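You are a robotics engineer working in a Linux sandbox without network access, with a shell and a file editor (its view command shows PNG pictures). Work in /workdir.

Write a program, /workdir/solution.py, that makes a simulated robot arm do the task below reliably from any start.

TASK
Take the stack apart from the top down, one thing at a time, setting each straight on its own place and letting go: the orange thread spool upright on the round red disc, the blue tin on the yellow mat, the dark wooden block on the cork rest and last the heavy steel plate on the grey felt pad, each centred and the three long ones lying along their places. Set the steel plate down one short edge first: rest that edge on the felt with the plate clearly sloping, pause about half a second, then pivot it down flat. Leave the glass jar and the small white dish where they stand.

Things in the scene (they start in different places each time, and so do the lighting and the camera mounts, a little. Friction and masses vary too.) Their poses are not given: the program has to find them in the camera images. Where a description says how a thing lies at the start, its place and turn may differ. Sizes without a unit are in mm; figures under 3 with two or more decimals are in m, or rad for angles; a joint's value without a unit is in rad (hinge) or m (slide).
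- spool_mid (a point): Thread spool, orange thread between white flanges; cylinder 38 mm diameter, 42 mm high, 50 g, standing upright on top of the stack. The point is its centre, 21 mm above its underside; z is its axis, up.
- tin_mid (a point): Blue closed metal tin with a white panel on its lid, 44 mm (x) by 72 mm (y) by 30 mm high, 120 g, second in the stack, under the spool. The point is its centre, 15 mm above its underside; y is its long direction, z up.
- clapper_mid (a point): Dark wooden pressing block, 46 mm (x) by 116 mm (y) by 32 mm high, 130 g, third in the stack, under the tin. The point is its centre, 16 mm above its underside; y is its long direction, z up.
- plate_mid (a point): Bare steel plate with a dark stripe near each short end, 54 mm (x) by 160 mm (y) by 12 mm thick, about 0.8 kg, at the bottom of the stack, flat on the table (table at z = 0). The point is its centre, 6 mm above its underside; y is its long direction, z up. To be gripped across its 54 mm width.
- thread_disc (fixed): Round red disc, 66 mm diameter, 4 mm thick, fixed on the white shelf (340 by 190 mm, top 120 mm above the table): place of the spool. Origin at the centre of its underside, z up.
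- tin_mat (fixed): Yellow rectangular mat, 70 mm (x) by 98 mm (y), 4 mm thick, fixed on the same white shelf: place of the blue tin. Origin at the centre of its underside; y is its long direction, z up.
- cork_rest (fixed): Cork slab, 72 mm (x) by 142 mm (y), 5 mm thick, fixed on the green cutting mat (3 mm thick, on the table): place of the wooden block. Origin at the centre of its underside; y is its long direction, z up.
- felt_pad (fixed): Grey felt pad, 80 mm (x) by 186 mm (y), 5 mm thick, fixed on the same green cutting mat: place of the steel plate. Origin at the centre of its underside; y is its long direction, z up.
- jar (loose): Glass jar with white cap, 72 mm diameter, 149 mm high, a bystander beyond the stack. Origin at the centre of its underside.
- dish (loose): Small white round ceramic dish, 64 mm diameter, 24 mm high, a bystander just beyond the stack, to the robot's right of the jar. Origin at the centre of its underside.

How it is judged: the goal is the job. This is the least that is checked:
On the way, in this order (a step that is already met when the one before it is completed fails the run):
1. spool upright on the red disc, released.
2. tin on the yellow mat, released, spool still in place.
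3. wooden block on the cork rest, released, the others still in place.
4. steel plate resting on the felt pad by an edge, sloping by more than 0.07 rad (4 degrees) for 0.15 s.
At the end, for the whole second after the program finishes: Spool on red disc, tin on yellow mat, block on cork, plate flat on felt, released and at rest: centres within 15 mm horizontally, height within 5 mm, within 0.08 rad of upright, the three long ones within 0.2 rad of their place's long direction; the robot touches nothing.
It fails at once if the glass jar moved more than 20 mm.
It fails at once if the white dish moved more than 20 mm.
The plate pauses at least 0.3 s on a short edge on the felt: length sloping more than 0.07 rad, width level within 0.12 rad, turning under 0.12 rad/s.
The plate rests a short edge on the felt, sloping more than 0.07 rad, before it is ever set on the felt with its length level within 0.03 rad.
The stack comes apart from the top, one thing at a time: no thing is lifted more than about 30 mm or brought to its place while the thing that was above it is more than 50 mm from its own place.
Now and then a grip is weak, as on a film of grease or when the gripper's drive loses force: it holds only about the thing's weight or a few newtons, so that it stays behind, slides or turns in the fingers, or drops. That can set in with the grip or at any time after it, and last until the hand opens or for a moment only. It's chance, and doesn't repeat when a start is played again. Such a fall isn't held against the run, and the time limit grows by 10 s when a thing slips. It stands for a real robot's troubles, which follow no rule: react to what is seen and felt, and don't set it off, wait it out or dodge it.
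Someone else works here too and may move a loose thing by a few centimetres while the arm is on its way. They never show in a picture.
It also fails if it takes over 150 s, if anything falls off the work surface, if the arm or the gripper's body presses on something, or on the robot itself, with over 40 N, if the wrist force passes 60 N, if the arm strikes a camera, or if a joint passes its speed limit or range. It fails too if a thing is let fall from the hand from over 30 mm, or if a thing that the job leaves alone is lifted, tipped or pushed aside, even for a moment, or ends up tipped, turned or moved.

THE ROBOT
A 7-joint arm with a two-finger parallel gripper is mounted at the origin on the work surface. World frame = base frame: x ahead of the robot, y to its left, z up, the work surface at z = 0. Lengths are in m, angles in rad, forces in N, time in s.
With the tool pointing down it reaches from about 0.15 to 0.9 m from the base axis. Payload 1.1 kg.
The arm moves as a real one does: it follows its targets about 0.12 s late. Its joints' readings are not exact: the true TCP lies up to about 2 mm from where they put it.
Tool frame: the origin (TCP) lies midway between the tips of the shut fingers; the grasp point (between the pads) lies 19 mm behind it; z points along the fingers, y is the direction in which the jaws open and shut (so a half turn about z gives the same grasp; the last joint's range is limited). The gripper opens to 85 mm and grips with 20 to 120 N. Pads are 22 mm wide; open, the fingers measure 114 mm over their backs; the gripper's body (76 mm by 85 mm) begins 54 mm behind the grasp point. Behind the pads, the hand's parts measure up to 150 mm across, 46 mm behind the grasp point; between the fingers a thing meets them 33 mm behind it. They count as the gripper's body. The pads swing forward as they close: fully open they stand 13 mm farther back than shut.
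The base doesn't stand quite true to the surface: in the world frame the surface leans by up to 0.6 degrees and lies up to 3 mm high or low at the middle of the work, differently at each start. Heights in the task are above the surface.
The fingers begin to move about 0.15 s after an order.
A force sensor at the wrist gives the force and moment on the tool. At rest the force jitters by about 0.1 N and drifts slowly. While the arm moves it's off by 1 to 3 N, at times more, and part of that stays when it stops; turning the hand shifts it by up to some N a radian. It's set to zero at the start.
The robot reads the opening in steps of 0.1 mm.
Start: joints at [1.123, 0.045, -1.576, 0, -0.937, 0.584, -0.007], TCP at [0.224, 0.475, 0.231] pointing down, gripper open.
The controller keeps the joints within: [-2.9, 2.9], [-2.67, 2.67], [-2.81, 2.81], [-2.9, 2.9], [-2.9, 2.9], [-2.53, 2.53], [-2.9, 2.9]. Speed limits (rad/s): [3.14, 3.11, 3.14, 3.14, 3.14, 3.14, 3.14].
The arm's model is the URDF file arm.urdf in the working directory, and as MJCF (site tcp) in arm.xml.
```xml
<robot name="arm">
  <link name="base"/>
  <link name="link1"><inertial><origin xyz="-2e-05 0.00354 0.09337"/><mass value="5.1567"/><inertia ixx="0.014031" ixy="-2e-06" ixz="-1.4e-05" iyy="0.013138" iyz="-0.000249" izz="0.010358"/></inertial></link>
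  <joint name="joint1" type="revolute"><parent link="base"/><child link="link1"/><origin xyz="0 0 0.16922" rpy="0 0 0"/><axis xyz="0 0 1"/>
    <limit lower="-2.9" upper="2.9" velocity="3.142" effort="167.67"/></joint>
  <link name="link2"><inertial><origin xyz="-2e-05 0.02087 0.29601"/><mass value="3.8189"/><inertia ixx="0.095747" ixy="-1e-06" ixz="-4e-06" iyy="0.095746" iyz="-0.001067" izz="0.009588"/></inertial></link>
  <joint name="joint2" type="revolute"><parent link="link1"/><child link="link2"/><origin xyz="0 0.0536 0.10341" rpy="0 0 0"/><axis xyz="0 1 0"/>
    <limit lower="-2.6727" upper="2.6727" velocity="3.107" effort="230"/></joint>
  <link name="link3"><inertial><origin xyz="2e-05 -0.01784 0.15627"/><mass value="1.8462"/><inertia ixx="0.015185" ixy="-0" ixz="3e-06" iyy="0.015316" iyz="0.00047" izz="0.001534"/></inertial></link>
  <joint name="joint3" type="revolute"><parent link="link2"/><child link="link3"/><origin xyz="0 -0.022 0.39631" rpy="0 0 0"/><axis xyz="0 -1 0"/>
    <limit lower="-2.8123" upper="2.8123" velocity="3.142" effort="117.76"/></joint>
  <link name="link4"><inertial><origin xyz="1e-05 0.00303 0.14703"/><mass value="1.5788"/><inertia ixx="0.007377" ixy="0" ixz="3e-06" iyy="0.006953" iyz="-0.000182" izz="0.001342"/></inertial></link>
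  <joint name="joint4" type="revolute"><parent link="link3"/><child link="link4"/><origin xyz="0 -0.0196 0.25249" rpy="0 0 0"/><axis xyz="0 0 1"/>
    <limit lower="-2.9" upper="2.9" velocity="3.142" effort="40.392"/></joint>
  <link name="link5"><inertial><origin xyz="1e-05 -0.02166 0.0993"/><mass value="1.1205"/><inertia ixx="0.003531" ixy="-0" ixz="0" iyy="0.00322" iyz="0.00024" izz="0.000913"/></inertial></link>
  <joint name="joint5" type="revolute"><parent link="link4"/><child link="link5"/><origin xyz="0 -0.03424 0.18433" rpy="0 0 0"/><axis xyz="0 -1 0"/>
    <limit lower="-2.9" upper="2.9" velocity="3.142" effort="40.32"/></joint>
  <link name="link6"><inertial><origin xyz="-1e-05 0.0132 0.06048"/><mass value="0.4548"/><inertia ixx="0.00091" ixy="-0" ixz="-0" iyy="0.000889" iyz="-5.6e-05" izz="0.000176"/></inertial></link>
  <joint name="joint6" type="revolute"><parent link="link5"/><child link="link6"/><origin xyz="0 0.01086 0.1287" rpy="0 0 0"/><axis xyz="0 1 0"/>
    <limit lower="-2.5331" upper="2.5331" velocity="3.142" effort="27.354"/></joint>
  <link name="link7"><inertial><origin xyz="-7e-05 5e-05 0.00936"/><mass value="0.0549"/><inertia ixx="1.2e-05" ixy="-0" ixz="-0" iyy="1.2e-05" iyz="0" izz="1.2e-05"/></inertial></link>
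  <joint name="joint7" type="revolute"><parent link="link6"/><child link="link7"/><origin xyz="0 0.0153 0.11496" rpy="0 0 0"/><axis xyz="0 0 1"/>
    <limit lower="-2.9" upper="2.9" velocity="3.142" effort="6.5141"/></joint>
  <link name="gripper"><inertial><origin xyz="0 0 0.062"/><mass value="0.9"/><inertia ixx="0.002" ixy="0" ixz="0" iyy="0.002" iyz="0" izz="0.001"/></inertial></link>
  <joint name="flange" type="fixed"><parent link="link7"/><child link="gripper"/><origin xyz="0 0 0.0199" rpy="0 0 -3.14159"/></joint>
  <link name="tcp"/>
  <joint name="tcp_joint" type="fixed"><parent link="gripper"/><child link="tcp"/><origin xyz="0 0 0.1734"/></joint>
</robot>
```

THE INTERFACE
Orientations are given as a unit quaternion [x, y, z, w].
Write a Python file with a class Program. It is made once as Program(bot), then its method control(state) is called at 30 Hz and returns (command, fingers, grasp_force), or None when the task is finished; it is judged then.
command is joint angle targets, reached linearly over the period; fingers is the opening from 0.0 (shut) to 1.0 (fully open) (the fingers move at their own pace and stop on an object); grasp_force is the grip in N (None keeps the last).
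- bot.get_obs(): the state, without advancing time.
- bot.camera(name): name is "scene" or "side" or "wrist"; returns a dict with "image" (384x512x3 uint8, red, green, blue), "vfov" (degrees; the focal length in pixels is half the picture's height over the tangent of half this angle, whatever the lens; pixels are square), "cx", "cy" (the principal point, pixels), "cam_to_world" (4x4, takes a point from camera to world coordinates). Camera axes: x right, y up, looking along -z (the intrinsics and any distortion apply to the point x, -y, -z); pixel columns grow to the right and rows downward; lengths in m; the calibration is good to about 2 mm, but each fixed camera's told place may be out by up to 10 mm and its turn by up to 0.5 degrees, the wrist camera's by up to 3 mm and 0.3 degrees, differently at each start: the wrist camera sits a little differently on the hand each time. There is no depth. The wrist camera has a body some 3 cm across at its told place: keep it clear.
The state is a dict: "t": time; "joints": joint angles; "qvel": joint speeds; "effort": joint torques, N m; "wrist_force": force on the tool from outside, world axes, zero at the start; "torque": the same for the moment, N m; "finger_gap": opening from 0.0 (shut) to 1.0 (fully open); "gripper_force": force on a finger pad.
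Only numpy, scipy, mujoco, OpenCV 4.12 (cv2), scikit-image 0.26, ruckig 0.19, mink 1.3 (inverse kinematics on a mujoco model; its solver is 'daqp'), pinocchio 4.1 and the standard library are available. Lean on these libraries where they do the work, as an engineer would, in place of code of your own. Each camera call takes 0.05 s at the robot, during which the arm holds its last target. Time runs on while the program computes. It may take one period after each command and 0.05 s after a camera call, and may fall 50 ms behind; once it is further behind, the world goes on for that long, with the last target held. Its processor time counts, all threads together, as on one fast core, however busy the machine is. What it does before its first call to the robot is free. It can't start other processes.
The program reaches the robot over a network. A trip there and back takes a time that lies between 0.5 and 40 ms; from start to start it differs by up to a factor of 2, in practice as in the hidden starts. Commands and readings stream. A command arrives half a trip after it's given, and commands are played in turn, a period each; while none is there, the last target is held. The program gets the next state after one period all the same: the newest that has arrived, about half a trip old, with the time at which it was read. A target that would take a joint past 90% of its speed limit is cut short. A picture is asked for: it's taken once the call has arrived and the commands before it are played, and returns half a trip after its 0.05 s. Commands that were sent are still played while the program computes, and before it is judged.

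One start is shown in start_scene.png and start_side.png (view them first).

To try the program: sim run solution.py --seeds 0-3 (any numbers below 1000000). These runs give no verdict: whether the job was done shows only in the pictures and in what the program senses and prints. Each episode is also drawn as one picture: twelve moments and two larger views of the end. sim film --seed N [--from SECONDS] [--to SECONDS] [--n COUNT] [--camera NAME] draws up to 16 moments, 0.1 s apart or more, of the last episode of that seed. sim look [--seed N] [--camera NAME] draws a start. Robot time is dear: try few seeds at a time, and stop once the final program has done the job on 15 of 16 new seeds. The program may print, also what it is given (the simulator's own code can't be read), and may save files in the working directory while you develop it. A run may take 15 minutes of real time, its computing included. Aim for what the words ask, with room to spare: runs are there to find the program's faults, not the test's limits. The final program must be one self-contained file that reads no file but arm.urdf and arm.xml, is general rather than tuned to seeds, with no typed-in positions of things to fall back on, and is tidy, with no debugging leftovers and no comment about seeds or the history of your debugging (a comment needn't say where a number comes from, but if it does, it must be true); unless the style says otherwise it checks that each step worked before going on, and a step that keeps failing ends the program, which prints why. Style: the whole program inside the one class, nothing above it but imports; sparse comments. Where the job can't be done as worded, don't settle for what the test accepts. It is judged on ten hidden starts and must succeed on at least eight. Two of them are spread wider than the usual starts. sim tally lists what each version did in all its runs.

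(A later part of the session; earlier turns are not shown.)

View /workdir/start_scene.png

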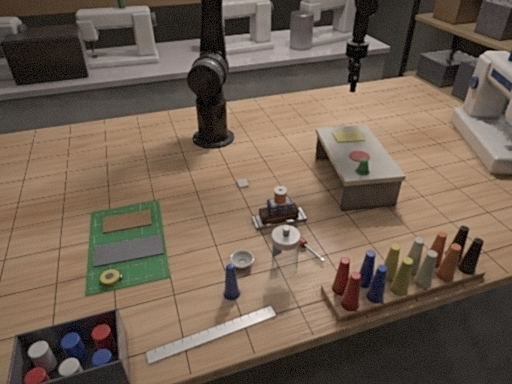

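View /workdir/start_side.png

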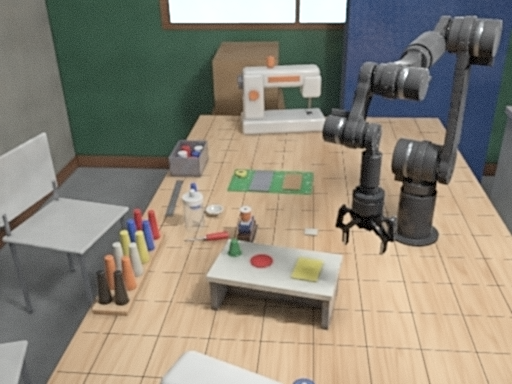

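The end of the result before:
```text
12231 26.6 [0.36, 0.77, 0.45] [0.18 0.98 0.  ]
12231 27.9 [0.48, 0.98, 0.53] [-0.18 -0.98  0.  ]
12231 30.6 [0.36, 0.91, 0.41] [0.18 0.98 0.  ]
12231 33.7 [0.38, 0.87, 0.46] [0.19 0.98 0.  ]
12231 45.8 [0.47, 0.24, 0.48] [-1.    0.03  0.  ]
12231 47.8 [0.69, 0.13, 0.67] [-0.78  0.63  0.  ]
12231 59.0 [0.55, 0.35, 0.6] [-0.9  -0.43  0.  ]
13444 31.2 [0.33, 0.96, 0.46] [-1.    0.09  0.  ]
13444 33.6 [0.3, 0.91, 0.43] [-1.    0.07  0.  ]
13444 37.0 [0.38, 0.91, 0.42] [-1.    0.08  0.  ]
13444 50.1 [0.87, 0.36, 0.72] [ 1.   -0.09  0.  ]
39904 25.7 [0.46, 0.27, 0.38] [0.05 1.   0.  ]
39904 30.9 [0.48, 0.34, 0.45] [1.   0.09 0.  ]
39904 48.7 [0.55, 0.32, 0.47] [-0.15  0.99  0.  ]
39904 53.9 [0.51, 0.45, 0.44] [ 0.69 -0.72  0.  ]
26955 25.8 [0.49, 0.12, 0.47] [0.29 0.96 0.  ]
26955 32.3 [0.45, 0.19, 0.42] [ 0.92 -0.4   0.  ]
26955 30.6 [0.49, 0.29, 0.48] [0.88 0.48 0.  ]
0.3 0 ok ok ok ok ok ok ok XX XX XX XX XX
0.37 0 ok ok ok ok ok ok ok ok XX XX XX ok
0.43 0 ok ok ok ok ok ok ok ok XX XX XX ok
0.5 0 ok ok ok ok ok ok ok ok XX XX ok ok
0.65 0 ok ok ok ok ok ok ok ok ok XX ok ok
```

```bash
cd /workdir && wc solution.py && sed -n 1,480p solution.py
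```

```bash
cd /workdir && sed -n 481,1000p solution.py
```

```text
 1155  6809 60349 solution.py
import itertools
from collections import deque
from types import SimpleNamespace

import cv2
import mink
import mujoco
import numpy as np
import ruckig
from scipy.spatial.transform import Rotation


class Program:
    """Unstacks spool, tin, block and plate onto their places.

    Things are found by fitting prisms of known size and colour to the pictures. The job is a
    generator that yields once per control period. A hand pose is (x, y, z, yaw, pitch), the
    pitch being about the jaw axis; a thing's pose is a 4x4 matrix at its centre.
    """

    DT = 1 / 30
    STROKE = 0.085
    SHELF_TOP = 0.120
    YAW_RANGE = 2.75
    SLOPE = 0.2
    ATTEMPTS = 8
    ROOM = 0.002
    EASY_RANGE = np.array([2.8, 2.0, 2.5, 2.0, 2.0, 2.0, 2.83])
    # Least scores of a model fit: partly hidden in the fingers, in plain view, and beyond doubt
    HELD = 0.22
    SEEN = {"spool": 0.6, "tin": 0.5, "block": 0.45, "plate": 0.55}
    SURE = {"spool": 0.68, "tin": 0.65, "block": 0.6, "plate": 0.65}
    SWEEP = ((-0.15, 0.0), (0.0, 0.25), (0.2, 0.0), (0.0, -0.25))
    ORDER = ("spool", "tin", "block", "plate")
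    PLACE = {"spool": "disc", "tin": "mat", "block": "cork", "plate": "felt"}
    PLACE_LEVEL = {"disc": SHELF_TOP, "mat": SHELF_TOP, "cork": 0.003, "felt": 0.003}
    TIP_ROOM = {"spool": 0.010, "tin": 0.010, "block": 0.010, "plate": 0.002}
    GRIP = {"spool": 35.0, "tin": 45.0, "block": 45.0, "plate": 110.0}
    # The ways a thing can lie, as rotation vectors
    LIES = {
        "spool": ((0, 0, 0), (np.pi / 2, 0, 0), (np.pi, 0, 0)),
        "tin": ((0, 0, 0), (np.pi / 2, 0, 0), (0, np.pi / 2, 0), (np.pi, 0, 0)),
        "block": ((0, 0, 0), (np.pi / 2, 0, 0), (0, np.pi / 2, 0)),
        "plate": ((0, 0, 0),),
    }
    # size, round, colour, colour of the surroundings
    SHAPES = {
        "spool": ((0.038, 0.038, 0.042), True, "spool", None),
        "tin": ((0.044, 0.072, 0.030), False, "blue", None),
        "block": ((0.046, 0.116, 0.032), False, "dark wood", None),
        "plate": ((0.054, 0.160, 0.012), False, "grey", None),
        "disc": ((0.066, 0.066, 0.004), True, "red", "white"),
        "mat": ((0.070, 0.098, 0.004), False, "yellow", "white"),
        "cork": ((0.072, 0.142, 0.005), False, "brown", "green"),
        "felt": ((0.080, 0.186, 0.005), False, "grey", "green"),
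        "shelf": ((0.190, 0.340, 0.010), False, "white", None),
        "jar": ((0.072, 0.072, 0.014), True, "white", None),
        "dish": ((0.064, 0.064, 0.024), True, "white", None),
        "cone": ((0.036, 0.036, 0.055), True, "green", "white"),
    }
    # Obstacles larger than the part that is seen: (centre, size) in that part's frame
    SOLIDS = {
        "shelf": [((0, 0, -0.004), (0.19, 0.34, 0.018)), ((0, 0.155, -0.055), (0.19, 0.03, 0.12)),
                  ((0, -0.155, -0.055), (0.19, 0.03, 0.12))],
        "jar": [((0, 0, -0.04), (0.076, 0.076, 0.152))],
        "cone": [((0, 0, 0.004), (0.044, 0.044, 0.064))],
    }
    COLOURS = ("white", "grey", "red", "orange", "yellow", "green", "blue", "brown",
               "dark wood", "spool")

    class Retry(Exception):
        """A step went wrong in a way that another attempt may mend."""

    class GiveUp(Exception):
        """The job can't go on."""

    def __init__(self, bot):
        cv2.setNumThreads(1)
        self.models = {name: self.make_model(name) for name in self.SHAPES}
        arm = mujoco.MjModel.from_xml_path("arm.xml")
        self.kinematics = mink.Configuration(arm)
        self.reach = mink.FrameTask("tcp", "site", position_cost=300.0, orientation_cost=100.0)
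        self.posture = mink.PostureTask(arm, cost=np.array([0, 0, 0, 0, 0.3, 1.0, 0]))
        self.limits = [mink.ConfigurationLimit(arm, min_distance_from_limits=0.03)]

        self.bot = bot
        self.state = bot.get_obs()
        self.q = np.array(self.state["joints"])
        self.posture.set_target(self.q)
        self.hand = self.to_hand(self.forward(self.q))
        self.opening, self.grip = self.STROKE, None
        self.forces = deque([np.array(self.state["wrist_force"])], maxlen=30)
        self.poses, self.first_views, self.heights, self.lost = {}, {}, [], set()
        self.held = self.in_hand = self.held_gap = self.hold_view = None
        self.hanging = -np.inf  # upward wrist force while the load hangs free
        self.edge_done = False
        self.job = self.run()

    def control(self, state):
        self.state = state
        self.forces.append(np.array(state["wrist_force"]))
        try:
            next(self.job)
        except StopIteration:
            return None
        except self.GiveUp as reason:
            self.say(f"giving up: {reason}")
            return None
        return self.q.copy(), self.opening / self.STROKE, self.grip

    def say(self, text):
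        print(f"[{self.state['t']:5.1f} s] {text}")

    # The job

    def run(self):
        yield from self.find_places()
        yield from self.find_stack()
        for name in self.ORDER:
            yield from self.transfer(name)
            if name == "tin":
                yield from self.review("spool", "tin")
        yield from self.review("block", "plate")
        yield from self.review("spool", "tin")
        self.say("done")

    def find_places(self):
        """Roughly from the scene camera, then closely from the wrist."""
        self.first_views = {camera: self.snap(camera) for camera in ("scene", "side")}
        scene = self.first_views["scene"]
        for first, second in (("disc", "mat"), ("felt", "cork")):
            level = self.PLACE_LEVEL[first]
            self.poses[first], _ = self.search(scene, first, (0.5, 0.0), 0.75, level)
            self.poses[second], _ = self.search(scene, second, self.spot(first), 0.25, level)
        on_shelf = self.between("disc", "mat")
        self.poses["shelf"], _ = self.search(scene, "shelf", on_shelf, 0.1, self.SHELF_TOP - self.size("shelf")[2])
        self.poses["cone"], _ = self.search(scene, "cone", on_shelf, 0.22, self.SHELF_TOP)

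        views = {}
        for name in sorted(self.PLACE_LEVEL, key=lambda n: -self.azimuth(self.spot(n))):
            spot, level = self.spot(name), self.PLACE_LEVEL[name]
            # Seen with the hand turned as it will be for placing, the camera's offset cancels.
            along = self.poses["mat" if name == "disc" else name][:2, 1]
            yaw = min(self.turns(self.azimuth(along), np.pi, spot), key=lambda a: abs(a - self.azimuth(spot)))
            yield from self.travel(np.array([*spot, level + 0.13, yaw, 0.0]))
            views[name] = self.snap("wrist")
            self.poses[name], score = self.search(views[name], name, spot, 0.07, level)
            if score < 0.5:
                raise self.GiveUp(f"can't find the {name}")
            free, _ = self.refine(views[name], name, self.poses[name][None], (0, 1, 2, 5))
            self.heights.append((*spot, free[2, 3] - self.poses[name][2, 3]))

        for name in ("shelf", "cone"):
            self.poses[name][:2, 3] += self.between("disc", "mat") - on_shelf
        for name, pose in self.poses.items():
            pose[2, 3] += self.surface(self.spot(name))
        for name, view in (*views.items(), ("shelf", views["disc"]), ("shelf", views["mat"])):
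            self.poses[name], _ = self.refine(view, name, self.poses[name][None], (0, 1, 5))

    def find_stack(self):
        middle = (self.between("disc", "mat") + self.between("cork", "felt")) / 2
        level = sum(self.size(name)[2] for name in self.ORDER[1:]) + self.surface(middle)
        for offset in ((0.0, 0.0), *self.SWEEP):
            centre = middle + offset + (0.08, 0.0)
            yield from self.travel(self.overview(centre, 0.36))
            view = self.snap("wrist")
            self.poses["spool"], score = self.search(view, "spool", centre, 0.25, level)
            if score > self.SURE["spool"]:
                break
        else:
            raise self.GiveUp("can't find the stack")
        self.poses["plate"], _ = self.search(view, "plate", self.spot("spool"), 0.03, self.surface(self.spot("spool")))
        for name, below in (("block", "plate"), ("tin", "block")):
            self.poses[name] = self.poses[below] @ self.pose_at((0, 0, (self.size(below)[2] + self.size(name)[2]) / 2))

        beyond = self.spot("spool") + (0.2, 0.0)
        yield from self.travel(self.overview(beyond, 0.36))
        views = view, self.snap("wrist")
        for name, level in (("jar", 0.109), ("dish", 0.0)):
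            finds = [self.search(view, name, beyond + (0.04, 0.0), 0.22, level) for view in views]
            for pose, score in sorted(finds, key=lambda fit: fit[1]):
                if score > 0.62 and np.linalg.norm(pose[:2, 3] - self.spot("spool")) > 0.055:
                    self.poses[name] = pose

    def transfer(self, name):
        for attempt in itertools.count():
            try:
                yield from self.locate(name)
                if self.is_placed(name):
                    self.say(f"the {name} is in its place")
                    return
                if attempt >= self.ATTEMPTS:
                    break
                if self.plan_grasp(name).room < self.ROOM:
                    yield from self.rake_out(name)
                    continue
                goal = yield from self.pick(name)
                if name == "plate":
                    yield from self.lay_plate(goal)
                else:
                    yield from self.set_down(goal)
            except self.Retry as reason:
                self.say(f"{name}: {reason}")
                yield from self.free_hand()
                if attempt >= self.ATTEMPTS:
                    break
        raise self.GiveUp(f"the {name} isn't in its place after {self.ATTEMPTS} attempts")

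    def review(self, *names):
        """Looks at things already placed and puts back any that have been moved."""
        for _ in range(3):
            middle = self.between(*names)
            yaw = min(self.turns(self.hand[3], np.pi, middle), key=lambda a: abs(a - self.azimuth(middle)))
            yield from self.travel(np.array([*middle, self.top(names[0]) + 0.15, yaw, 0.0]))
            view = self.snap("wrist")
            moved = [name for name in names if not (self.sight(view, name) and self.is_placed(name, 0.010))]
            if not moved:
                return
            for name in moved:
                yield from self.transfer(name)

    def is_placed(self, name, tolerance=0.007):
        pose, place = self.poses[name], self.PLACE[name]
        centred = np.linalg.norm(self.spot(name) - self.spot(place)) < tolerance
        aligned = name == "spool" or abs(pose[:3, 1] @ self.poses[place][:3, 0]) < 0.1
        resting = pose[2, 2] > 0.99 and abs(self.bottom(name) - self.top(place)) < 0.012
        return centred and aligned and resting and (name != "plate" or self.edge_done)

    # Finding a thing

    def sight(self, view, name, any_lie=False):
        """Updates a thing's pose if the picture shows it near where it was."""
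        before = self.poses[name]
        lie = self.resting(before[:3, :3])
        pose, score = self.search(view, name, self.spot(name), 0.06, self.bottom(name), lie)
        # Apparent size gives the height only roughly, so it overrules the known level only if far off.
        if any_lie:
            lifted, better = self.refine(view, name, pose[None], (0, 1, 2, 5))
            if abs(lifted[2, 3] - pose[2, 3]) > 0.009 and better > score + 0.05:
                pose, score = lifted, better
        if any_lie and score < self.SURE[name]:
            other, better = self.search_lies(view, name, self.spot(name), 0.07)
            if better > score + 0.08:
                pose, score = other, better
        if score > self.SEEN[name]:
            self.poses[name] = pose
        return score > self.SEEN[name]

    def locate(self, name):
        """Hovers over a thing until a picture confirms its pose."""
        for _ in range(5):
            if name in self.lost:
                yield from self.find_again(name)
            before = self.spot(name)
            if np.linalg.norm(before - self.hand[:2]) > 0.02 or self.hand[2] > self.top(name) + 0.08 or abs(self.hand[4]) > 0.3:
                plan = self.plan_grasp(name)
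                hover = np.array([*before, self.top(name) + 0.055, plan.grasp[3], 0.0])
                if plan.room < self.ROOM or self.clearance([hover], self.STROKE) < 0.008:
                    yaws = self.turns(self.azimuth(self.off_shelf(name)), 2 * np.pi, before)
                    hover[2:4] = max(hover[2], self.SHELF_TOP + 0.02), (*yaws, self.azimuth(before))[0]
                yield from self.travel(hover)
            if not self.sight(self.snap("wrist"), name, any_lie=True):
                self.lost.add(name)
            elif np.linalg.norm(self.spot(name) - before) < 0.02:
                return
        raise self.GiveUp(f"can't get a steady sight of the {name}")

    def find_again(self, name):
        """Searches for a thing, however it lies: where it was lost, where the fixed cameras hint, then around."""
        last = self.spot(name)
        hints = (self.hint(camera, name) for camera in self.first_views)
        best = None, 0.0
        for spot in itertools.chain([last], hints, last + self.SWEEP):
            if spot is None:
                continue
            yield from self.travel(self.overview(spot, 0.30))
            view = self.snap("wrist")
            for other in self.ORDER[self.ORDER.index(name) + 1:]:
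                pose, score = self.search(view, other, self.spot(other), 0.05, self.bottom(other))
                if score > self.SURE[other]:
                    self.poses[other] = pose
            best = max(best, self.search_lies(view, name, spot, 0.25), key=lambda fit: fit[1])
            if best[1] > self.SURE[name]:
                break
        if best[1] < self.SEEN[name]:
            raise self.GiveUp(f"can't find the {name}")
        self.poses[name] = best[0]
        self.lost.discard(name)

    def hint(self, camera, name):
        """The spot on the table where a fixed camera sees most of a thing's colour that wasn't there at first."""
        view, colour = self.snap(camera), self.COLOURS.index("orange" if name == "spool" else self.SHAPES[name][2])
        fresh = view.colours[colour] - cv2.dilate(self.first_views[camera].colours[colour], np.ones((5, 5)))
        axis = np.arange(-0.85, 0.85, 0.005)
        grid = np.dstack([*np.meshgrid(axis, axis), np.full((len(axis), len(axis)), 0.02)])
        radius = np.linalg.norm(grid, axis=-1)
        found = cv2.blur(self.sample(fresh.clip(min=0), self.project(view, grid)), (7, 7))
        found *= (radius > 0.15) & (radius < 0.85) & (np.abs(np.arctan2(grid[..., 1], grid[..., 0])) < 2.7)
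        return grid.reshape(-1, 3)[found.argmax(), :2] if found.max() > 0.2 else None

    def search_lies(self, view, name, centre, radius):
        return max((self.search(view, name, centre, radius, None, self.pose_at(turn=turn)[:3, :3])
                    for turn in self.LIES[name]), key=lambda fit: fit[1])

    # Handling

    def pick(self, name):
        for _ in range(4):
            plan = self.plan_grasp(name)
            if plan.room < self.ROOM:
                raise self.Retry("there's no room for the hand")
            self.opening = min(plan.width + 0.024, self.STROKE)
            yield from self.travel(self.backed(plan.grasp, self.top(name) + 0.014))
            if not self.sight(self.snap("wrist"), name):
                self.lost.add(name)
                raise self.Retry("it's no longer there")
            if self.agrees(name, plan.pose):
                break
            self.say(f"the {name} has moved")
        else:
            raise self.Retry("it keeps moving")

        if name == "plate":
            # Only 12 mm of plate to hold: feel for the table, and allow for the pads' swing.
            swing = self.setback(self.opening) - self.setback(plan.width)
            miss = yield from self.lower(self.shifted(plan.grasp, -swing - self.TIP_ROOM[name]))
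            if miss > 0.009:
                raise self.Retry("the fingers met something above the table")
            yield from self.move(self.shifted(plan.grasp, miss))
            plan.pose[2, 3] += miss
        else:
            yield from self.move(plan.grasp, speed=0.035, guard=8.0)

        self.opening, self.grip = 0.0, self.GRIP[name]
        yield from self.wait_fingers()
        if not -0.006 < self.gap() - plan.width < 0.003:
            raise self.Retry(f"the fingers stopped at {self.gap() * 1000:.0f} mm")
        if self.grip_is_weak():
            raise self.Retry("the grip is weak")
        self.in_hand = self.square_up(np.linalg.inv(self.to_matrix(self.hand)) @ plan.pose)
        self.held, self.held_gap = name, self.gap()
        self.note_hold()
        yield from self.move(self.shifted(self.hand, 0.018), speed=0.08)
        self.hanging = self.force()[2]
        slide, turn = self.check_hold()
        if slide > (0.004 if name == "plate" else 0.006) or turn > 0.2 or self.grip_is_weak():
            raise self.Retry("it doesn't sit right in the fingers")
        return plan.goal

    def agrees(self, name, pose):
        """Whether a thing still lies as it did in an earlier pose."""
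        now = self.poses[name]
        aligned = name == "spool" or abs(now[:3, 1] @ pose[:3, 1]) > np.cos(0.12)
        same_end_up = (abs if name == "block" else float)(now[:3, 2] @ pose[:3, 2]) > 0.95
        return np.linalg.norm(now[:2, 3] - pose[:2, 3]) < 0.0045 and aligned and same_end_up

    def rake_out(self, name):
        """Reaches behind a thing that is too near the shelf to be gripped, and draws it out."""
        pose, size, away = self.poses[name], self.size(name), self.off_shelf(name)
        axis = np.argmax(np.abs(away @ pose[:2, :3]))
        depth, breadth = size[axis], np.abs((-pose[1, axis], pose[0, axis]) @ pose[:2, :3]) @ size
        out = pose[:2, axis] * np.sign(away @ pose[:2, axis])
        if name == "spool" and abs(pose[2, 2]) > 0.7:
            out = away
        distance = np.clip(0.018 - self.plan_grasp(name).room, 0.016, 0.07)
        stacked = self.bottom(name) - self.surface(self.spot(name)) > 0.009
        if stacked and distance > 0.02:
            if name != "block":
                raise self.GiveUp(f"there's no room to take the {name}")
            distance = 0.078  # right off the plate, so that it isn't left teetering
        for other in {"jar", "dish"} & set(self.poses):
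            along, aside = (self.spot(other) - self.spot(name)) @ np.array([out, (-out[1], out[0])]).T
            if np.hypot(max(0, along - depth / 2 - distance), max(0, abs(aside) - breadth / 2)) < 0.04 and along > 0:
                raise self.GiveUp(f"the {name} is hemmed in by the shelf and the {other}")

        opening = float(np.clip(0.7 * breadth - 0.02, 0.002, 0.07))
        lowest = self.bottom(name) + min(0.007, (self.top(name) - self.bottom(name)) / 3)
        hooks = []
        for yaw, pitch in itertools.product(self.turns(self.azimuth(out), 2 * np.pi, self.spot(name)), (0.55, 0.65, 0.78)):
            slack = 0.006 + (self.top(name) - lowest) * np.tan(pitch)
            tips = self.spot(name) - out * (depth / 2 + slack + 0.011 * np.cos(pitch))
            hook = np.array([*tips, lowest + 0.011 * np.sin(pitch), yaw, pitch])
            hook = self.backed(hook, hook[2] - self.setback(opening) * np.cos(pitch))
            hooks.append((self.clearance([hook, self.backed(hook, hook[2] + 0.04)], opening, self.ORDER), hook))
        room, hook = max(hooks, key=lambda h: h[0], default=(-1.0, None))
        if room < -0.005:
            raise self.GiveUp(f"there's no room to take the {name}")

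        self.say(f"drawing the {name} away from the shelf")
        self.opening = opening
        yield from self.travel(self.backed(hook, self.top(name) + 0.04))
        yield from self.move(hook, speed=0.035, guard=12.0)
        drawn = hook + (*out * (distance + 0.006), 0, 0, 0)
        yield from self.move(drawn, speed=0.04, guard=25.0)
        pose[:2, 3] += out * distance
        pose[2, 3] += self.support(name, self.spot(name)[None])[0] - self.bottom(name)
        clear = drawn - (*out * 0.005, 0, 0, 0)
        yield from self.move(clear, self.backed(clear, self.top(name) + 0.05), speed=0.1)
        self.opening = self.STROKE

    def set_down(self, goal):
        yield from self.travel(self.shifted(self.hand_for(goal), 0.025))
        yield from self.correct_hold(goal)
        yield from self.lower(self.hand_for(goal))
        yield from self.let_go()

    def lay_plate(self, goal):
        _, length, thickness = self.size("plate")
        # The edge on the camera's side goes down, where it can be watched.
        end = np.sign(self.in_hand[0, 1])
        edge = self.pose_at((0.0, end * length / 2, -thickness / 2))

        def sloping(angle):
            return goal @ edge @ self.pose_at(turn=(-end * angle, 0, 0)) @ np.linalg.inv(edge)

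        yield from self.travel(self.shifted(self.hand_for(sloping(self.SLOPE)), 0.025))
        yield from self.correct_hold(sloping(self.SLOPE))
        hanging = self.hanging = self.force()[2]
        miss = yield from self.lower(self.hand_for(sloping(self.SLOPE)))
        yield from self.wait(0.3)
        _, turn = self.check_hold()
        steady = self.force()[2] - hanging > 0.5 and turn < 0.05
        slope = self.SLOPE
        if turn > 0.03:
            slope = max(0.0, np.arcsin(-end * (self.to_matrix(self.hand) @ self.in_hand)[2, 1]))
            miss = self.hand[2] - self.hand_for(sloping(slope))[2]
        self.edge_done = self.edge_done or steady

        # While it pivots, the edge is kept pressed on the felt with part of the plate's weight.
        for (angle,) in self.profile([slope], [0.0], [0.15], [0.3]):
            miss += np.clip(2e-5 * (self.force(2)[2] - hanging - 3.5), -2e-4, 2e-4)
            yield from self.step_to(self.shifted(self.hand_for(sloping(angle)), miss))
        yield from self.settle()
        yield from self.let_go()

    def note_hold(self):
        """Measures where along its length a thing was taken, and keeps the picture for comparison."""
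        tool, view = self.to_matrix(self.hand), self.snap("wrist")
        starts = np.array([tool @ self.pose_at((x, 0, 0)) @ self.in_hand for x in np.arange(-0.032, 0.033, 0.004)])
        freedoms = (0, 1, 2) if self.held == "plate" else (0, 1)
        pose, score = self.refine(view, self.held, (tool @ self.in_hand)[None], freedoms, tool[:3, :3])
        if self.refine(view, self.held, starts, (0, 1), tool[:3, :3])[1] > score + 0.1:
            raise self.Retry("it isn't centred in the fingers")
        self.in_hand, self.hold_view = np.linalg.inv(tool) @ pose, view

    def check_hold(self):
        """Looks at how the thing sits in the fingers; returns how far it has slid and turned."""
        tool, view, before = self.to_matrix(self.hand), self.snap("wrist"), self.in_hand
        # The plate's far end lies right under the camera, where a shift wouldn't show: it's always fitted.
        if self.held != "plate" and self.looks_unmoved(view, tool @ before):
            return 0.0, 0.0
        centre = self.pose_at(before[:3, 3])

        def candidates(angles):
            poses = np.array([tool @ self.pose_at((0, 0, slide)) @ centre @ self.pose_at(turn=(0, angle, 0))
                              @ np.linalg.inv(centre) @ before
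                              for slide in np.arange(0.0, 0.025, 0.002) for angle in angles])
            return poses[np.argsort(-self.score(view, self.held, poses, 3.0))[:8]]

        pose, score = self.refine(view, self.held, candidates([0.0]), (2,), tool[:3, :3])
        turned, turned_score = self.refine(view, self.held, candidates(np.linspace(-1.2, 1.2, 41)), (0, 2, 4), tool[:3, :3])
        if max(score, turned_score) < self.HELD:
            raise self.Retry("it isn't seen in the fingers")
        angle = Rotation.from_matrix(pose[:3, :3].T @ turned[:3, :3]).magnitude()
        if turned_score > score + (0.025 if self.held == "plate" else 0.06) and angle > 0.04:
            pose = turned
        self.in_hand, self.hold_view = np.linalg.inv(tool) @ pose, view
        turn = Rotation.from_matrix(before[:3, :3].T @ self.in_hand[:3, :3]).magnitude()
        return np.linalg.norm((self.in_hand - before)[:3, 3]), turn

    def looks_unmoved(self, view, pose):
        """Whether the held thing's edges and texture still line up with the picture kept of it."""
        mask = np.zeros_like(view.free)
        outline = cv2.convexHull(self.project(view, self.transform(pose, self.models[self.held].edge)).astype(np.int32))
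        mask = cv2.erode(cv2.fillConvexPoly(mask, outline, 1.0), np.ones((5, 5))) * view.free

        def slopes(picture):
            slope = cv2.Sobel(self.layer(picture, "lab", 1.8)[..., 0], cv2.CV_32F, 0, 1)
            return slope / (np.abs(slope) + 12)
```

```text
        # A slide or a turn in the fingers shows as a shift up or down the picture.
        then, now = slopes(self.hold_view) * mask, slopes(view)
        shifts = range(-30, 31)
        match = np.array([(then * np.roll(now, shift, 0)).sum() for shift in shifts])
        alike = match.max() / np.sqrt((then ** 2).sum() * (mask * now ** 2).sum() + 1e-6)
        self.dbg = (round(float(alike),2), shifts[match.argmax()])
        return alike > 0.2 and abs(shifts[match.argmax()]) <= 2

    def correct_hold(self, goal):
        self.check_hold()
        hand = self.shifted(self.hand_for(goal), 0.02)
        if abs(hand[4]) > 1.0:
            raise self.Retry("it has turned too far in the fingers")
        if np.linalg.norm(hand[:2] - self.hand[:2]) > 0.003 or abs(hand[4] - self.hand[4]) > 0.03:
            yield from self.move(hand, speed=0.08)

    def let_go(self):
        name, self.held = self.held, None
        if name:
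            self.poses[name] = self.to_matrix(self.hand) @ self.in_hand
            self.poses[name][2, 3] += self.support(name, self.spot(name)[None])[0] - self.bottom(name)
        self.hanging = -np.inf
        self.opening = min(self.gap() + 0.022, self.STROKE) if self.gap() > 0.02 else self.STROKE
        yield from self.wait_fingers()
        yield from self.move(self.backed(self.hand, self.top(name) + 0.055 if name else self.hand[2] + 0.05), guard=np.inf)
        self.opening = self.STROKE

    def free_hand(self):
        """After a mishap: whatever is still in the fingers is set down before they open."""
        name, self.held = self.held, None
        yield from self.wait(0.5)
        if name:
            self.poses[name] = self.to_matrix(self.hand) @ self.in_hand
            drop = self.bottom(name) - self.support(name, self.spot(name)[None])[0]
            if drop > 0.025:
                self.lost.add(name)
            if self.gap() > 0.006 and drop > 0.004:
                try:
                    yield from self.lower(self.shifted(self.hand, min(0.0, -drop)))
                except self.Retry as reason:
                    self.say(f"{name}: {reason}")
            self.poses[name][2, 3] -= drop
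        yield from self.let_go()

    # Grasps and routes

    def plan_grasp(self, name):
        """Chooses the hand's pose on a thing and the pose to set it down in.

        A thing that has tipped over is taken with the hand pitched one way and set down with
        it pitched the other, which turns it by a quarter turn.
        """
        pose, size, place = self.poses[name], self.size(name), self.PLACE[name]
        vertical, upright = np.argmax(np.abs(pose[2, :3])), pose[2, 2] > 0.7
        jaw = 0 if vertical != 0 else 1 if size[1] < self.STROKE - 0.01 else 2
        two_turns = not upright and (vertical == 2 or jaw == 2)
        lies = [(a, 0, 0) for a in ((np.pi / 2, -np.pi / 2) if two_turns else (0.0,))]
        heading = self.poses["mat" if name == "spool" else place][:3, :3]
        goals = []
        for lie, yaw in itertools.product(lies, np.arange(4) * np.pi / 2):
            if yaw % np.pi == 0 or two_turns or (name == "spool" and not upright):
                goal = self.pose_at((*self.spot(place), self.top(place) + size[1 if two_turns else 2] / 2))
                goal[:3, :3] = heading @ (self.pose_at(turn=(0, 0, yaw)) @ self.pose_at(turn=lie))[:3, :3]
                goals.append(goal)

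        plans = []
        jaws = (0, 1) if name == "tin" and upright else (jaw,)
        # Turns of the thing that leave it looking the same
        twins = [(0, 0, 0)]
        if name == "spool" and vertical == 2:
            twins = [(0, 0, a) for a in np.arange(6) * np.pi / 6]
        elif name == "block" and vertical == 1:
            twins.append((0, np.pi, 0))
        for jaw, twin, pitch in itertools.product(jaws, twins, (0.0, -0.35, 0.35) if upright else (-np.pi / 4, np.pi / 4)):
            taken = pose @ self.pose_at(turn=twin)
            for yaw in self.turns(self.azimuth(taken[:2, jaw]) + np.pi / 2, np.pi, self.spot(name)):
                grasp = self.grasp_on(name, taken, yaw, pitch, size[jaw], upright)
                for goal in goals:
                    drop = self.to_hand(goal @ np.linalg.inv(taken) @ self.to_matrix(grasp))
                    swing = abs(drop[3] - self.azimuth(drop))
                    if abs(drop[4]) < 0.85 and swing < self.YAW_RANGE:
                        cost = swing + 0.3 * abs(yaw - self.hand[3]) + 0.4 * abs(drop[3] - yaw) + 8 * abs(pitch)
                        cost += 4 * (jaw != jaws[0])
                        plans.append(SimpleNamespace(cost=cost, pose=taken, grasp=grasp, drop=drop, goal=goal,
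                                                     width=size[jaw]))
        ignore = self.ORDER[self.ORDER.index(name):] if upright else (name,)
        for plan in plans:
            room = min(self.clearance([plan.grasp, self.shifted(plan.grasp, 0.03), self.shifted(plan.grasp, 0.06)],
                                      plan.width + 0.024, ignore),
                       self.clearance([plan.drop], plan.width + 0.024, (name, "shelf")))
            plan.cost += 300 * max(0.0, 0.015 - room) + 100 * (room < self.ROOM)
            plan.room = room
        for plan in sorted(plans, key=lambda p: p.cost):
            if self.can_reach(plan.grasp, plan.drop):
                return plan
        raise self.GiveUp(f"the {name} is out of reach")

    def grasp_on(self, name, pose, yaw, pitch, width, upright):
        hand = np.array([*pose[:3, 3], yaw, pitch])
        forward = self.to_matrix(hand)[:3, 2]
        if upright:
            tips = self.TIP_ROOM[name] + 0.011 * abs(np.sin(pitch))
            reach = (self.size(name)[2] / 2 - tips) / np.cos(pitch)
        else:
            reach = 0.003
            # A long thing is taken nearer its end, to keep it off the palm.
            excess = np.abs(forward @ pose[:3, :3]) @ self.size(name) / 2 - 0.04
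            hand[:3] -= max(0.0, excess) * pose[:3, 1] / (forward @ pose[:3, 1]) if excess > 0 else 0.0
        hand[:3] += (reach + self.setback(width)) * forward
        return hand

    def can_reach(self, *hands):
        q, start = self.q, self.hand
        for goal in hands:
            for hand in np.linspace(start, goal, 13)[1:]:
                q = self.inverse(hand, q)
            if np.abs(self.forward(q) - self.to_matrix(goal)).max() > 0.003 or (np.abs(q) > self.EASY_RANGE).any():
                return False
            start = goal
        return True

    def backed(self, hand, height):
        """The hand drawn back along its fingers to a height."""
        forward = self.to_matrix(hand)[:3, 2]
        return hand + (*forward * (height - hand[2]) / forward[2], 0, 0)

    def overview(self, spot, height):
        """A hand pose that centres the wrist camera's picture near a spot on the table."""
        yaw = self.azimuth(spot)
        radius = np.clip(np.linalg.norm(spot) - 0.03, 0.3, 0.7)
        pitch = -0.2 - np.clip((np.linalg.norm(spot) - 0.03 - radius) / height, -0.2, 0.3)
        return np.array([radius * np.cos(yaw), radius * np.sin(yaw), height, yaw, pitch])

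    def hand_for(self, pose):
        return self.to_hand(pose @ np.linalg.inv(self.in_hand))

    def square_up(self, in_hand):
        """The jaws centre a thing and turn it square to the pads."""
        axis = in_hand[:3, np.argmax(np.abs(in_hand[1, :3]))]
        turn, _ = Rotation.align_vectors([[0, np.sign(axis[1]), 0]], [axis])
        result = in_hand.copy()
        result[:3, :3] = turn.as_matrix() @ in_hand[:3, :3]
        result[1, 3] = 0.0
        return result

    def clearance(self, hands, gap, ignore=()):
        """The least distance from the hand and its load to the known obstacles."""
        balls = [(0, 0, z, 0.04) for z in (-0.102, -0.125, -0.15)] + [(0, 0, z, 0.05) for z in (-0.19, -0.24, -0.3)]
        balls.append((0.081, 0.023, -0.143, 0.022))  # the camera
        for side in (-1, 1):
            balls += [(0, side * (gap / 2 + 0.004), -0.016, 0.012), (0, side * (gap / 2 + 0.008), -0.04, 0.016),
                      (0, side * 0.055, -0.068, 0.02), (0, side * 0.053, -0.09, 0.02),
                      (0, side * 0.052, -0.11, 0.02)]
        balls = np.array(balls)
        if self.held:
            load = self.transform(self.in_hand, self.models[self.held].edge[::3])
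            balls = np.vstack([balls, np.c_[load, np.zeros(len(load))]])
        hands = np.array(hands)
        turns = Rotation.from_euler("ZYX", np.c_[hands[:, 3:], np.full(len(hands), np.pi)]).as_matrix()
        points = balls[:, :3] @ turns.transpose(0, 2, 1) + hands[:, None, :3]

        least = np.inf
        for name, pose in self.poses.items():
            if name in ignore or name == self.held or name in self.PLACE_LEVEL:
                continue
            for centre, size in self.SOLIDS.get(name, [((0, 0, 0), self.size(name))]):
                local = (points - pose[:3, 3]) @ pose[:3, :3] - centre
                excess = np.abs(local) - np.array(size) / 2
                if self.SHAPES[name][1]:
                    excess = np.dstack([np.hypot(local[..., 0], local[..., 1]) - size[0] / 2, excess[..., 2]])
                distance = np.linalg.norm(excess.clip(min=0), axis=-1) + excess.max(-1).clip(max=0)
                least = min(least, (distance - balls[:, 3]).min())
        return least

    def crowding(self, route, margin):
        """A cost for passing closer than a margin to anything."""
        samples = np.vstack([np.linspace(a, b, 2 + int(np.abs((b - a) * (1, 1, 1, 0.1, 0.1)).max() / 0.015))
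                             for a, b in zip(route, route[1:])])
        return 30 * max(0.0, margin - self.clearance(samples, self.gap() if self.held else self.opening))

    def way_up(self, hand, height):
        """Waypoints from a pose to a height, stepping aside first if something overhangs."""
        low = min(height, max(hand[2], 0.055))
        best = None
        for distance, heading in [(0.0, 0.0), *itertools.product((0.02, 0.04, 0.07), np.arange(8) * np.pi / 4)]:
            if best and best[0] <= distance:
                break
            aside = hand[:2] + distance * np.array([np.cos(heading), np.sin(heading)])
            route = [np.array([*spot, z, *hand[3:]]) for spot, z in ((hand[:2], low), (aside, low), (aside, height))]
            cost = distance + self.crowding(route[1:], 0.012) + self.crowding(route[:2], 0.0)
            if best is None or cost < best[0]:
                best = cost, route if distance else route[2:]
        return best[1]

    def round_base(self, route):
        """The route itself, or an arc between its ends if it passes too near the robot's base."""
        ends = route[0], route[-1]
        radii = [np.linalg.norm(end[:2]) for end in ends]
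        if np.linalg.norm(np.linspace(*ends, 20)[:, :2], axis=1).min() > min(0.25, min(radii) - 0.02):
            return route
        arc = np.linspace(*ends, 5)
        angles, radius = np.linspace(self.azimuth(ends[0]), self.azimuth(ends[1]), 5), np.linspace(*radii, 5).clip(min=0.32)
        arc[1:-1, :2] = np.c_[radius * np.cos(angles), radius * np.sin(angles)][1:-1]
        return list(arc)

    def travel(self, goal):
        """Up, across and down, by the lowest and straightest route that leaves room."""
        if np.linalg.norm(goal[:2] - self.hand[:2]) < 0.02 and abs(goal[3] - self.hand[3]) < 0.2:
            yield from self.move(goal)
            return
        lowest = max(self.hand[2], goal[2], 0.065 if self.held else 0.21)
        best = None
        for lift in (0.0, 0.02, 0.045, 0.08, 0.12, 0.17):
            if best and best[0] <= lift:
                break
            up, down = self.way_up(self.hand, lowest + lift), self.way_up(goal, lowest + lift)[::-1]
            # Detours bend towards the robot, where the table is free.
            for detour in (0.0, 0.06, 0.14):
                via = (up[-1] + down[0]) / 2
                via[:2] *= max(0.3, np.linalg.norm(via[:2]) - detour) / np.linalg.norm(via[:2])
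                across = self.round_base([up[-1], via, down[0]] if detour else [up[-1], down[0]])
                cost = lift + 0.4 * detour + self.crowding(across, 0.016)
                if best is None or cost < best[0]:
                    best = cost, up[:-1] + across + down[1:]
        yield from self.move(*best[1], goal)

    # Motion

    def profile(self, start, goal, speed, acceleration):
        request = ruckig.InputParameter(len(start))
        request.current_position, request.target_position = list(start), list(goal)
        request.max_velocity, request.max_acceleration = list(speed), list(acceleration)
        request.max_jerk = [7 * a for a in acceleration]
        request.synchronization = ruckig.Synchronization.Phase
        path = ruckig.Trajectory(len(start))
        ruckig.Ruckig(len(start)).calculate(request, path)
        steps = int(np.ceil(path.duration / self.DT))
        return np.array([path.at_time(path.duration * (i + 1) / steps)[0] for i in range(steps)])

    def move(self, *waypoints, speed=None, guard=20.0):
        """Straight legs through the waypoints, overlapped a little to round the corners."""
        speed = speed or (0.25 if self.held else 0.4)
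        acceleration = 0.7 if self.held else 1.2
        path = self.hand[None].copy()
        for start, goal in zip((self.hand, *waypoints), waypoints):
            if np.abs(goal - start).max() > 1e-4:
                leg = self.profile(start, goal, [speed] * 3 + [1.4, 0.7], [acceleration] * 3 + [3.5, 2.0])
                overlap = min(8, len(path) // 2, len(leg) // 2)
                path[len(path) - overlap:] += leg[:overlap] - start
                path = np.vstack([path, leg[overlap:]])
        free = self.force()
        for hand in path[1:]:
            yield from self.step_to(hand)
            if np.linalg.norm(self.force(2) - free) > guard and np.linalg.norm(self.force(2)) > np.linalg.norm(free):
                yield from self.yield_to_contact()
                raise self.Retry("the hand ran into something")
        yield from self.settle()

    def lower(self, goal):
        """Descends until something pushes back; returns how far above the goal that was."""
        free, start, speed = self.force()[2], self.hand.copy(), 0.0
        if free < self.hanging - 2.5:  # still caught on something above
            free = self.hanging
        aim = goal + (0, 0, 0.008, 0, 0)
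        recent = deque([free] * 12, maxlen=12)
        while self.hand[2] > goal[2] - 0.03:
            height = self.hand[2] - goal[2]
            speed = min(speed + 0.008, np.clip(3 * (height - 0.006), 0.008, 0.06))
            z = self.hand[2] - speed * self.DT
            hand = start + (aim - start) * np.clip((start[2] - z) / max(start[2] - aim[2], 0.004), 0, 1)
            yield from self.step_to(np.array([*hand[:2], z, *hand[3:]]))
            push = self.force(1)[2] - min(np.median(recent), free + 1.0)
            recent.append(self.force(1)[2])
            if push > 2.2 + 40 * speed:
                yield from self.step_to(self.shifted(self.hand, 0.12 * speed))
                yield from self.wait(0.2)
                if self.force(2)[2] - free > (0.8 if height < 0.012 else 3.0):
                    return self.hand[2] - goal[2]
                speed = 0.0
            # In a weak grip the thing slides up the fingers, too gently to be felt.
            if height < -0.008 and self.grip_is_weak():
                return height
        raise self.Retry("nothing met it on the way down")

    def yield_to_contact(self):
        here = self.to_hand(self.forward(self.state["joints"]))
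        for hand in np.linspace(self.hand, self.shifted(here, 0.003), 4)[1:]:
            yield from self.step_to(hand)

    def step_to(self, hand):
        target = self.inverse(hand, self.q)
        self.hand = np.array(hand)
        steps = max(1, int(np.ceil(np.abs(target - self.q).max() / (2.2 * self.DT))))
        for q in np.linspace(self.q, target, steps + 1)[1:]:
            self.q = q
            yield from self.tick()

    def tick(self):
        yield
        if self.held and self.gap() < self.held_gap - 0.006:
            raise self.Retry("it slipped out of the fingers")

    def wait(self, seconds):
        for _ in range(round(seconds / self.DT)):
            yield from self.tick()

    def settle(self):
        yield from self.wait(0.2)
        for _ in range(12):
            if np.abs(self.state["qvel"]).max() < 0.012:
                break
            yield from self.tick()

    def wait_fingers(self):
        yield from self.wait(0.3)
        gaps = deque(maxlen=5)
        for _ in range(60):
            gaps.append(self.gap())
            if len(gaps) == gaps.maxlen and np.ptp(gaps) < 0.00025:
                break
            yield from self.tick()

    def gap(self):
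        return self.state["finger_gap"] * self.STROKE

    def grip_is_weak(self):
        return self.opening == 0.0 and self.state["gripper_force"] < 0.4 * self.grip

    def force(self, samples=4):
        return np.mean(list(self.forces)[-samples:], axis=0)

    # Geometry

    def size(self, name):
        return np.array(self.SHAPES[name][0])

    def spot(self, name):
        return self.poses[name][:2, 3].copy()

    def between(self, first, second):
        return (self.spot(first) + self.spot(second)) / 2

    def off_shelf(self, name):
        """The direction from the shelf's nearest side towards a thing."""
        axes = self.poses["shelf"][:2, :2]
        local = (self.spot(name) - self.spot("shelf")) @ axes
        side = np.argmax(np.abs(local) - self.size("shelf")[:2] / 2)
        return axes[:, side] * np.sign(local[side])

    def top(self, name):
        pose = self.poses[name]
        if self.SHAPES[name][1] and abs(pose[2, 2]) < 0.7:
            return pose[2, 3] + self.size(name)[0] / 2
        return pose[2, 3] + np.abs(pose[2, :3]) @ self.size(name) / 2

    def bottom(self, name):
        return 2 * self.poses[name][2, 3] - self.top(name)

    def surface(self, spots):
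        """The table's height, from a plane through the measured places that is drawn towards level."""
        samples = np.array(self.heights)
        middle = samples[:, :2].mean(0)
        offsets = samples[:, :2] - middle
        slope = np.linalg.solve(offsets.T @ offsets + 0.03 * np.eye(2), offsets.T @ samples[:, 2])
        return samples[:, 2].mean() + (spots - middle) @ slope

    def support(self, name, spots):
        """The height of whatever a thing would stand on at each of the spots."""
        level = self.surface(spots)
        for other in ("shelf", *self.PLACE_LEVEL, *self.ORDER[self.ORDER.index(name) + 1:]):
            local = (spots - self.spot(other)) @ self.poses[other][:2, :2]
            over = (np.abs(local) < self.size(other)[:2] / 2).all(1)
            level[over] = np.maximum(level[over], self.top(other))
        return level

    @staticmethod
    def resting(rotation):
        """The nearest orientation that has a face flat on the ground."""
        axis = rotation[:, np.argmax(np.abs(rotation[2]))]
        turn, _ = Rotation.align_vectors([[0, 0, np.sign(axis[2])]], [axis])
        return turn.as_matrix() @ rotation

    @staticmethod
    def setback(gap):
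        """How far the fingertips stand behind the TCP at an opening."""
        return 0.0572 - np.sqrt(0.0575 ** 2 - (gap / 2 - 0.0055) ** 2)

    @staticmethod
    def azimuth(point):
        return np.arctan2(point[1], point[0])

    def turns(self, yaw, period, spot):
        """The yaws equivalent to one that the last joint can reach over a spot."""
        return [a for a in yaw + period * np.arange(-8, 9) if abs(a - self.azimuth(spot)) < self.YAW_RANGE]

    @staticmethod
    def shifted(hand, rise):
        return hand + (0, 0, rise, 0, 0)

    @staticmethod
    def transform(pose, points):
        return points @ pose[:3, :3].T + pose[:3, 3]

    @staticmethod
    def pose_at(position=(0, 0, 0), turn=(0, 0, 0)):
        pose = np.eye(4)
        pose[:3, :3], pose[:3, 3] = Rotation.from_rotvec(turn).as_matrix(), position
        return pose

    @staticmethod
    def to_matrix(hand):
        pose = np.eye(4)
        pose[:3, :3] = Rotation.from_euler("ZYX", [hand[3], hand[4], np.pi]).as_matrix()
        pose[:3, 3] = hand[:3]
        return pose

    def to_hand(self, pose):
        ahead = self.azimuth(pose[:2, 3])
        yaw = ahead + (np.arctan2(pose[0, 1], -pose[1, 1]) - ahead + np.pi) % (2 * np.pi) - np.pi
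        return np.array([*pose[:3, 3], yaw, np.arctan2(-pose[2, 0], -pose[2, 2])])

    def forward(self, joints):
        self.kinematics.update(np.array(joints))
        return self.kinematics.get_transform_frame_to_world("tcp", "site").as_matrix()

    def inverse(self, hand, joints):
        self.reach.set_target(mink.SE3.from_matrix(self.to_matrix(hand)))
        self.kinematics.update(joints)
        for _ in range(2):
            change = mink.solve_ik(self.kinematics, [self.reach, self.posture], 1.0, "daqp", 1.0, limits=self.limits)
            self.kinematics.integrate_inplace(change, 1.0)
        return self.kinematics.q.copy()

    # Vision

    def make_model(self, name):
        """Points on a prism's edges, with the two faces' normals, and coloured points on its faces."""
        size, is_round, colour, around = self.SHAPES[name]
        half, up = np.array(size) / 2, np.array([0.0, 0.0, 1.0])
        half -= {"tin": 0.001, "block": 0.0008}.get(name, 0.0)  # rounded edges look smaller
        if is_round:
            angles = np.arange(20) * np.pi / 10
            ring = half[0] * np.c_[np.cos(angles), np.sin(angles), 0 * angles]
        else:
            ring = half * [(1, -1, 0), (1, 1, 0), (-1, 1, 0), (-1, -1, 0)]
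        sides = np.roll(ring, -1, 0) - ring
        normals = np.cross(sides, up) / np.linalg.norm(sides, axis=1)[:, None]
        pitch = (size[0] + size[1]) / 20

        def spread(length, step):
            count = max(1, round(length / step))
            return (np.arange(count) + 0.5) / count

        edges, faces = [], []
        for i, (corner, side, normal) in enumerate(zip(ring, sides, normals)):
            length = np.linalg.norm(side)
            for u, sign in itertools.product(spread(length, pitch), (1, -1)):
                edges.append((*(corner + u * side + sign * half * up), *side / length, *normal, *sign * up, 1.0))
            if size[2] > 0.02:
                for u in spread(size[2], 1.5 * pitch):
                    edges.append((*(corner + (2 * u - 1) * half * up), *up, *normal, *normals[i - 1], not is_round))
                bands = (-0.92, -0.6, 0.0, 0.6, 0.92) if name == "spool" else (-0.4, 0.4)
                for u, v in itertools.product(spread(length, 2 * pitch), bands):
                    faces.append((*(corner + u * side + v * half * up), *normal))
        for sign in (1, -1):
            if is_round:
                spots = np.vstack([ring[::2] * 0.8, ring[1::4] * 0.5])
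            else:
                spots = half * [(x, y, 0) for x in (-0.83, -0.3, 0.3, 0.83) for y in np.linspace(-0.82, 0.82, 7) * (1.08 if name == "tin" else 1)]
            faces += [(*(spot + sign * half * up), *sign * up) for spot in spots]
        if name == "tin":
            panel = ring * (0.0155 / half[0], 0.0285 / half[1], 0) + half * up
            for corner, side in zip(panel, np.roll(panel, -1, 0) - panel):
                length = np.linalg.norm(side)
                edges += [(*(corner + u * side), *side / length, *up, *up, 1.0) for u in spread(length, pitch)]
        edges, faces = np.array(edges, np.float32), np.array(faces, np.float32)

        paint = np.full(len(faces), self.COLOURS.index(colour))
        x, y, z, _, _, lid = faces.T
        # A mark is a dark point among light ones: the hole in the spool's top, the plate's stripes.
        marks = []
        if name == "spool":
            paint[:] = np.where(abs(z) < 0.017, self.COLOURS.index("orange"), self.COLOURS.index("white"))
            marks = [half * up + np.vstack([0.08 * rim, 0.55 * ring[::2]]) for rim in ring[::5]]
        elif name == "tin":
            paint[(lid > 0) & (abs(x) < 0.012) & (abs(y) < 0.026)] = self.COLOURS.index("white")
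        elif name == "plate":
            marks = [[(across, end * 0.0705 + k, half[2]) for k in (0.0, 0.005, -0.005)]
                     for across in np.linspace(-0.022, 0.022, 6) for end in (1, -1)]
        return SimpleNamespace(edge=edges[:, :3], tangent=edges[:, 3:6], left=edges[:, 6:9], right=edges[:, 9:12],
                               crease=edges[:, 12], face=faces[:, :3], normal=faces[:, 3:], paint=paint,
                               marks=np.array(marks, np.float32))

    def snap(self, camera):
        shot = self.bot.camera(camera)
        return self.make_view(camera, shot, self.gap(), self.to_matrix(self.hand))

    def make_view(self, camera, shot, gap, tool):
        image = shot["image"].astype(np.float32) / 255
        focal = image.shape[0] / 2 / np.tan(np.radians(shot["vfov"]) / 2)
        lens = np.array([[focal, 0, -shot["cx"]], [0, -focal, -shot["cy"]], [0, 0, -1]])
        mount = np.array(shot["cam_to_world"])
        view = SimpleNamespace(matrix=lens @ np.linalg.inv(mount)[:3], eye=mount[:3, 3], focal=focal, layers={})
        view.colours = self.classify(cv2.GaussianBlur(image, (0, 0), 0.8))
        view.lab = cv2.cvtColor(image, cv2.COLOR_RGB2Lab) * np.float32([1, 2, 2])

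        view.free = np.ones(image.shape[:2], np.float32)
        if camera == "wrist":
            back = self.setback(gap)
            for side in (-1, 1):
                for x, y, z in ((0.014, (-0.002, 0.013), (0.003, -0.04)), (0.015, (0.0, 0.024), (-0.035, -0.06))):
                    box = [(a, side * (gap / 2 + b), c - back) for a in (-x, x) for b in y for c in z]
                    outline = cv2.convexHull(self.project(view, self.transform(tool, np.array(box))).astype(np.int32))
                    cv2.fillConvexPoly(view.free, outline, 0.0)
        return view

    def classify(self, image):
        """How well each pixel matches each colour, from 0 to 1."""
        hue, saturation, value = cv2.split(cv2.cvtColor(image, cv2.COLOR_RGB2HSV))
        hue[hue > 300] -= 360
```

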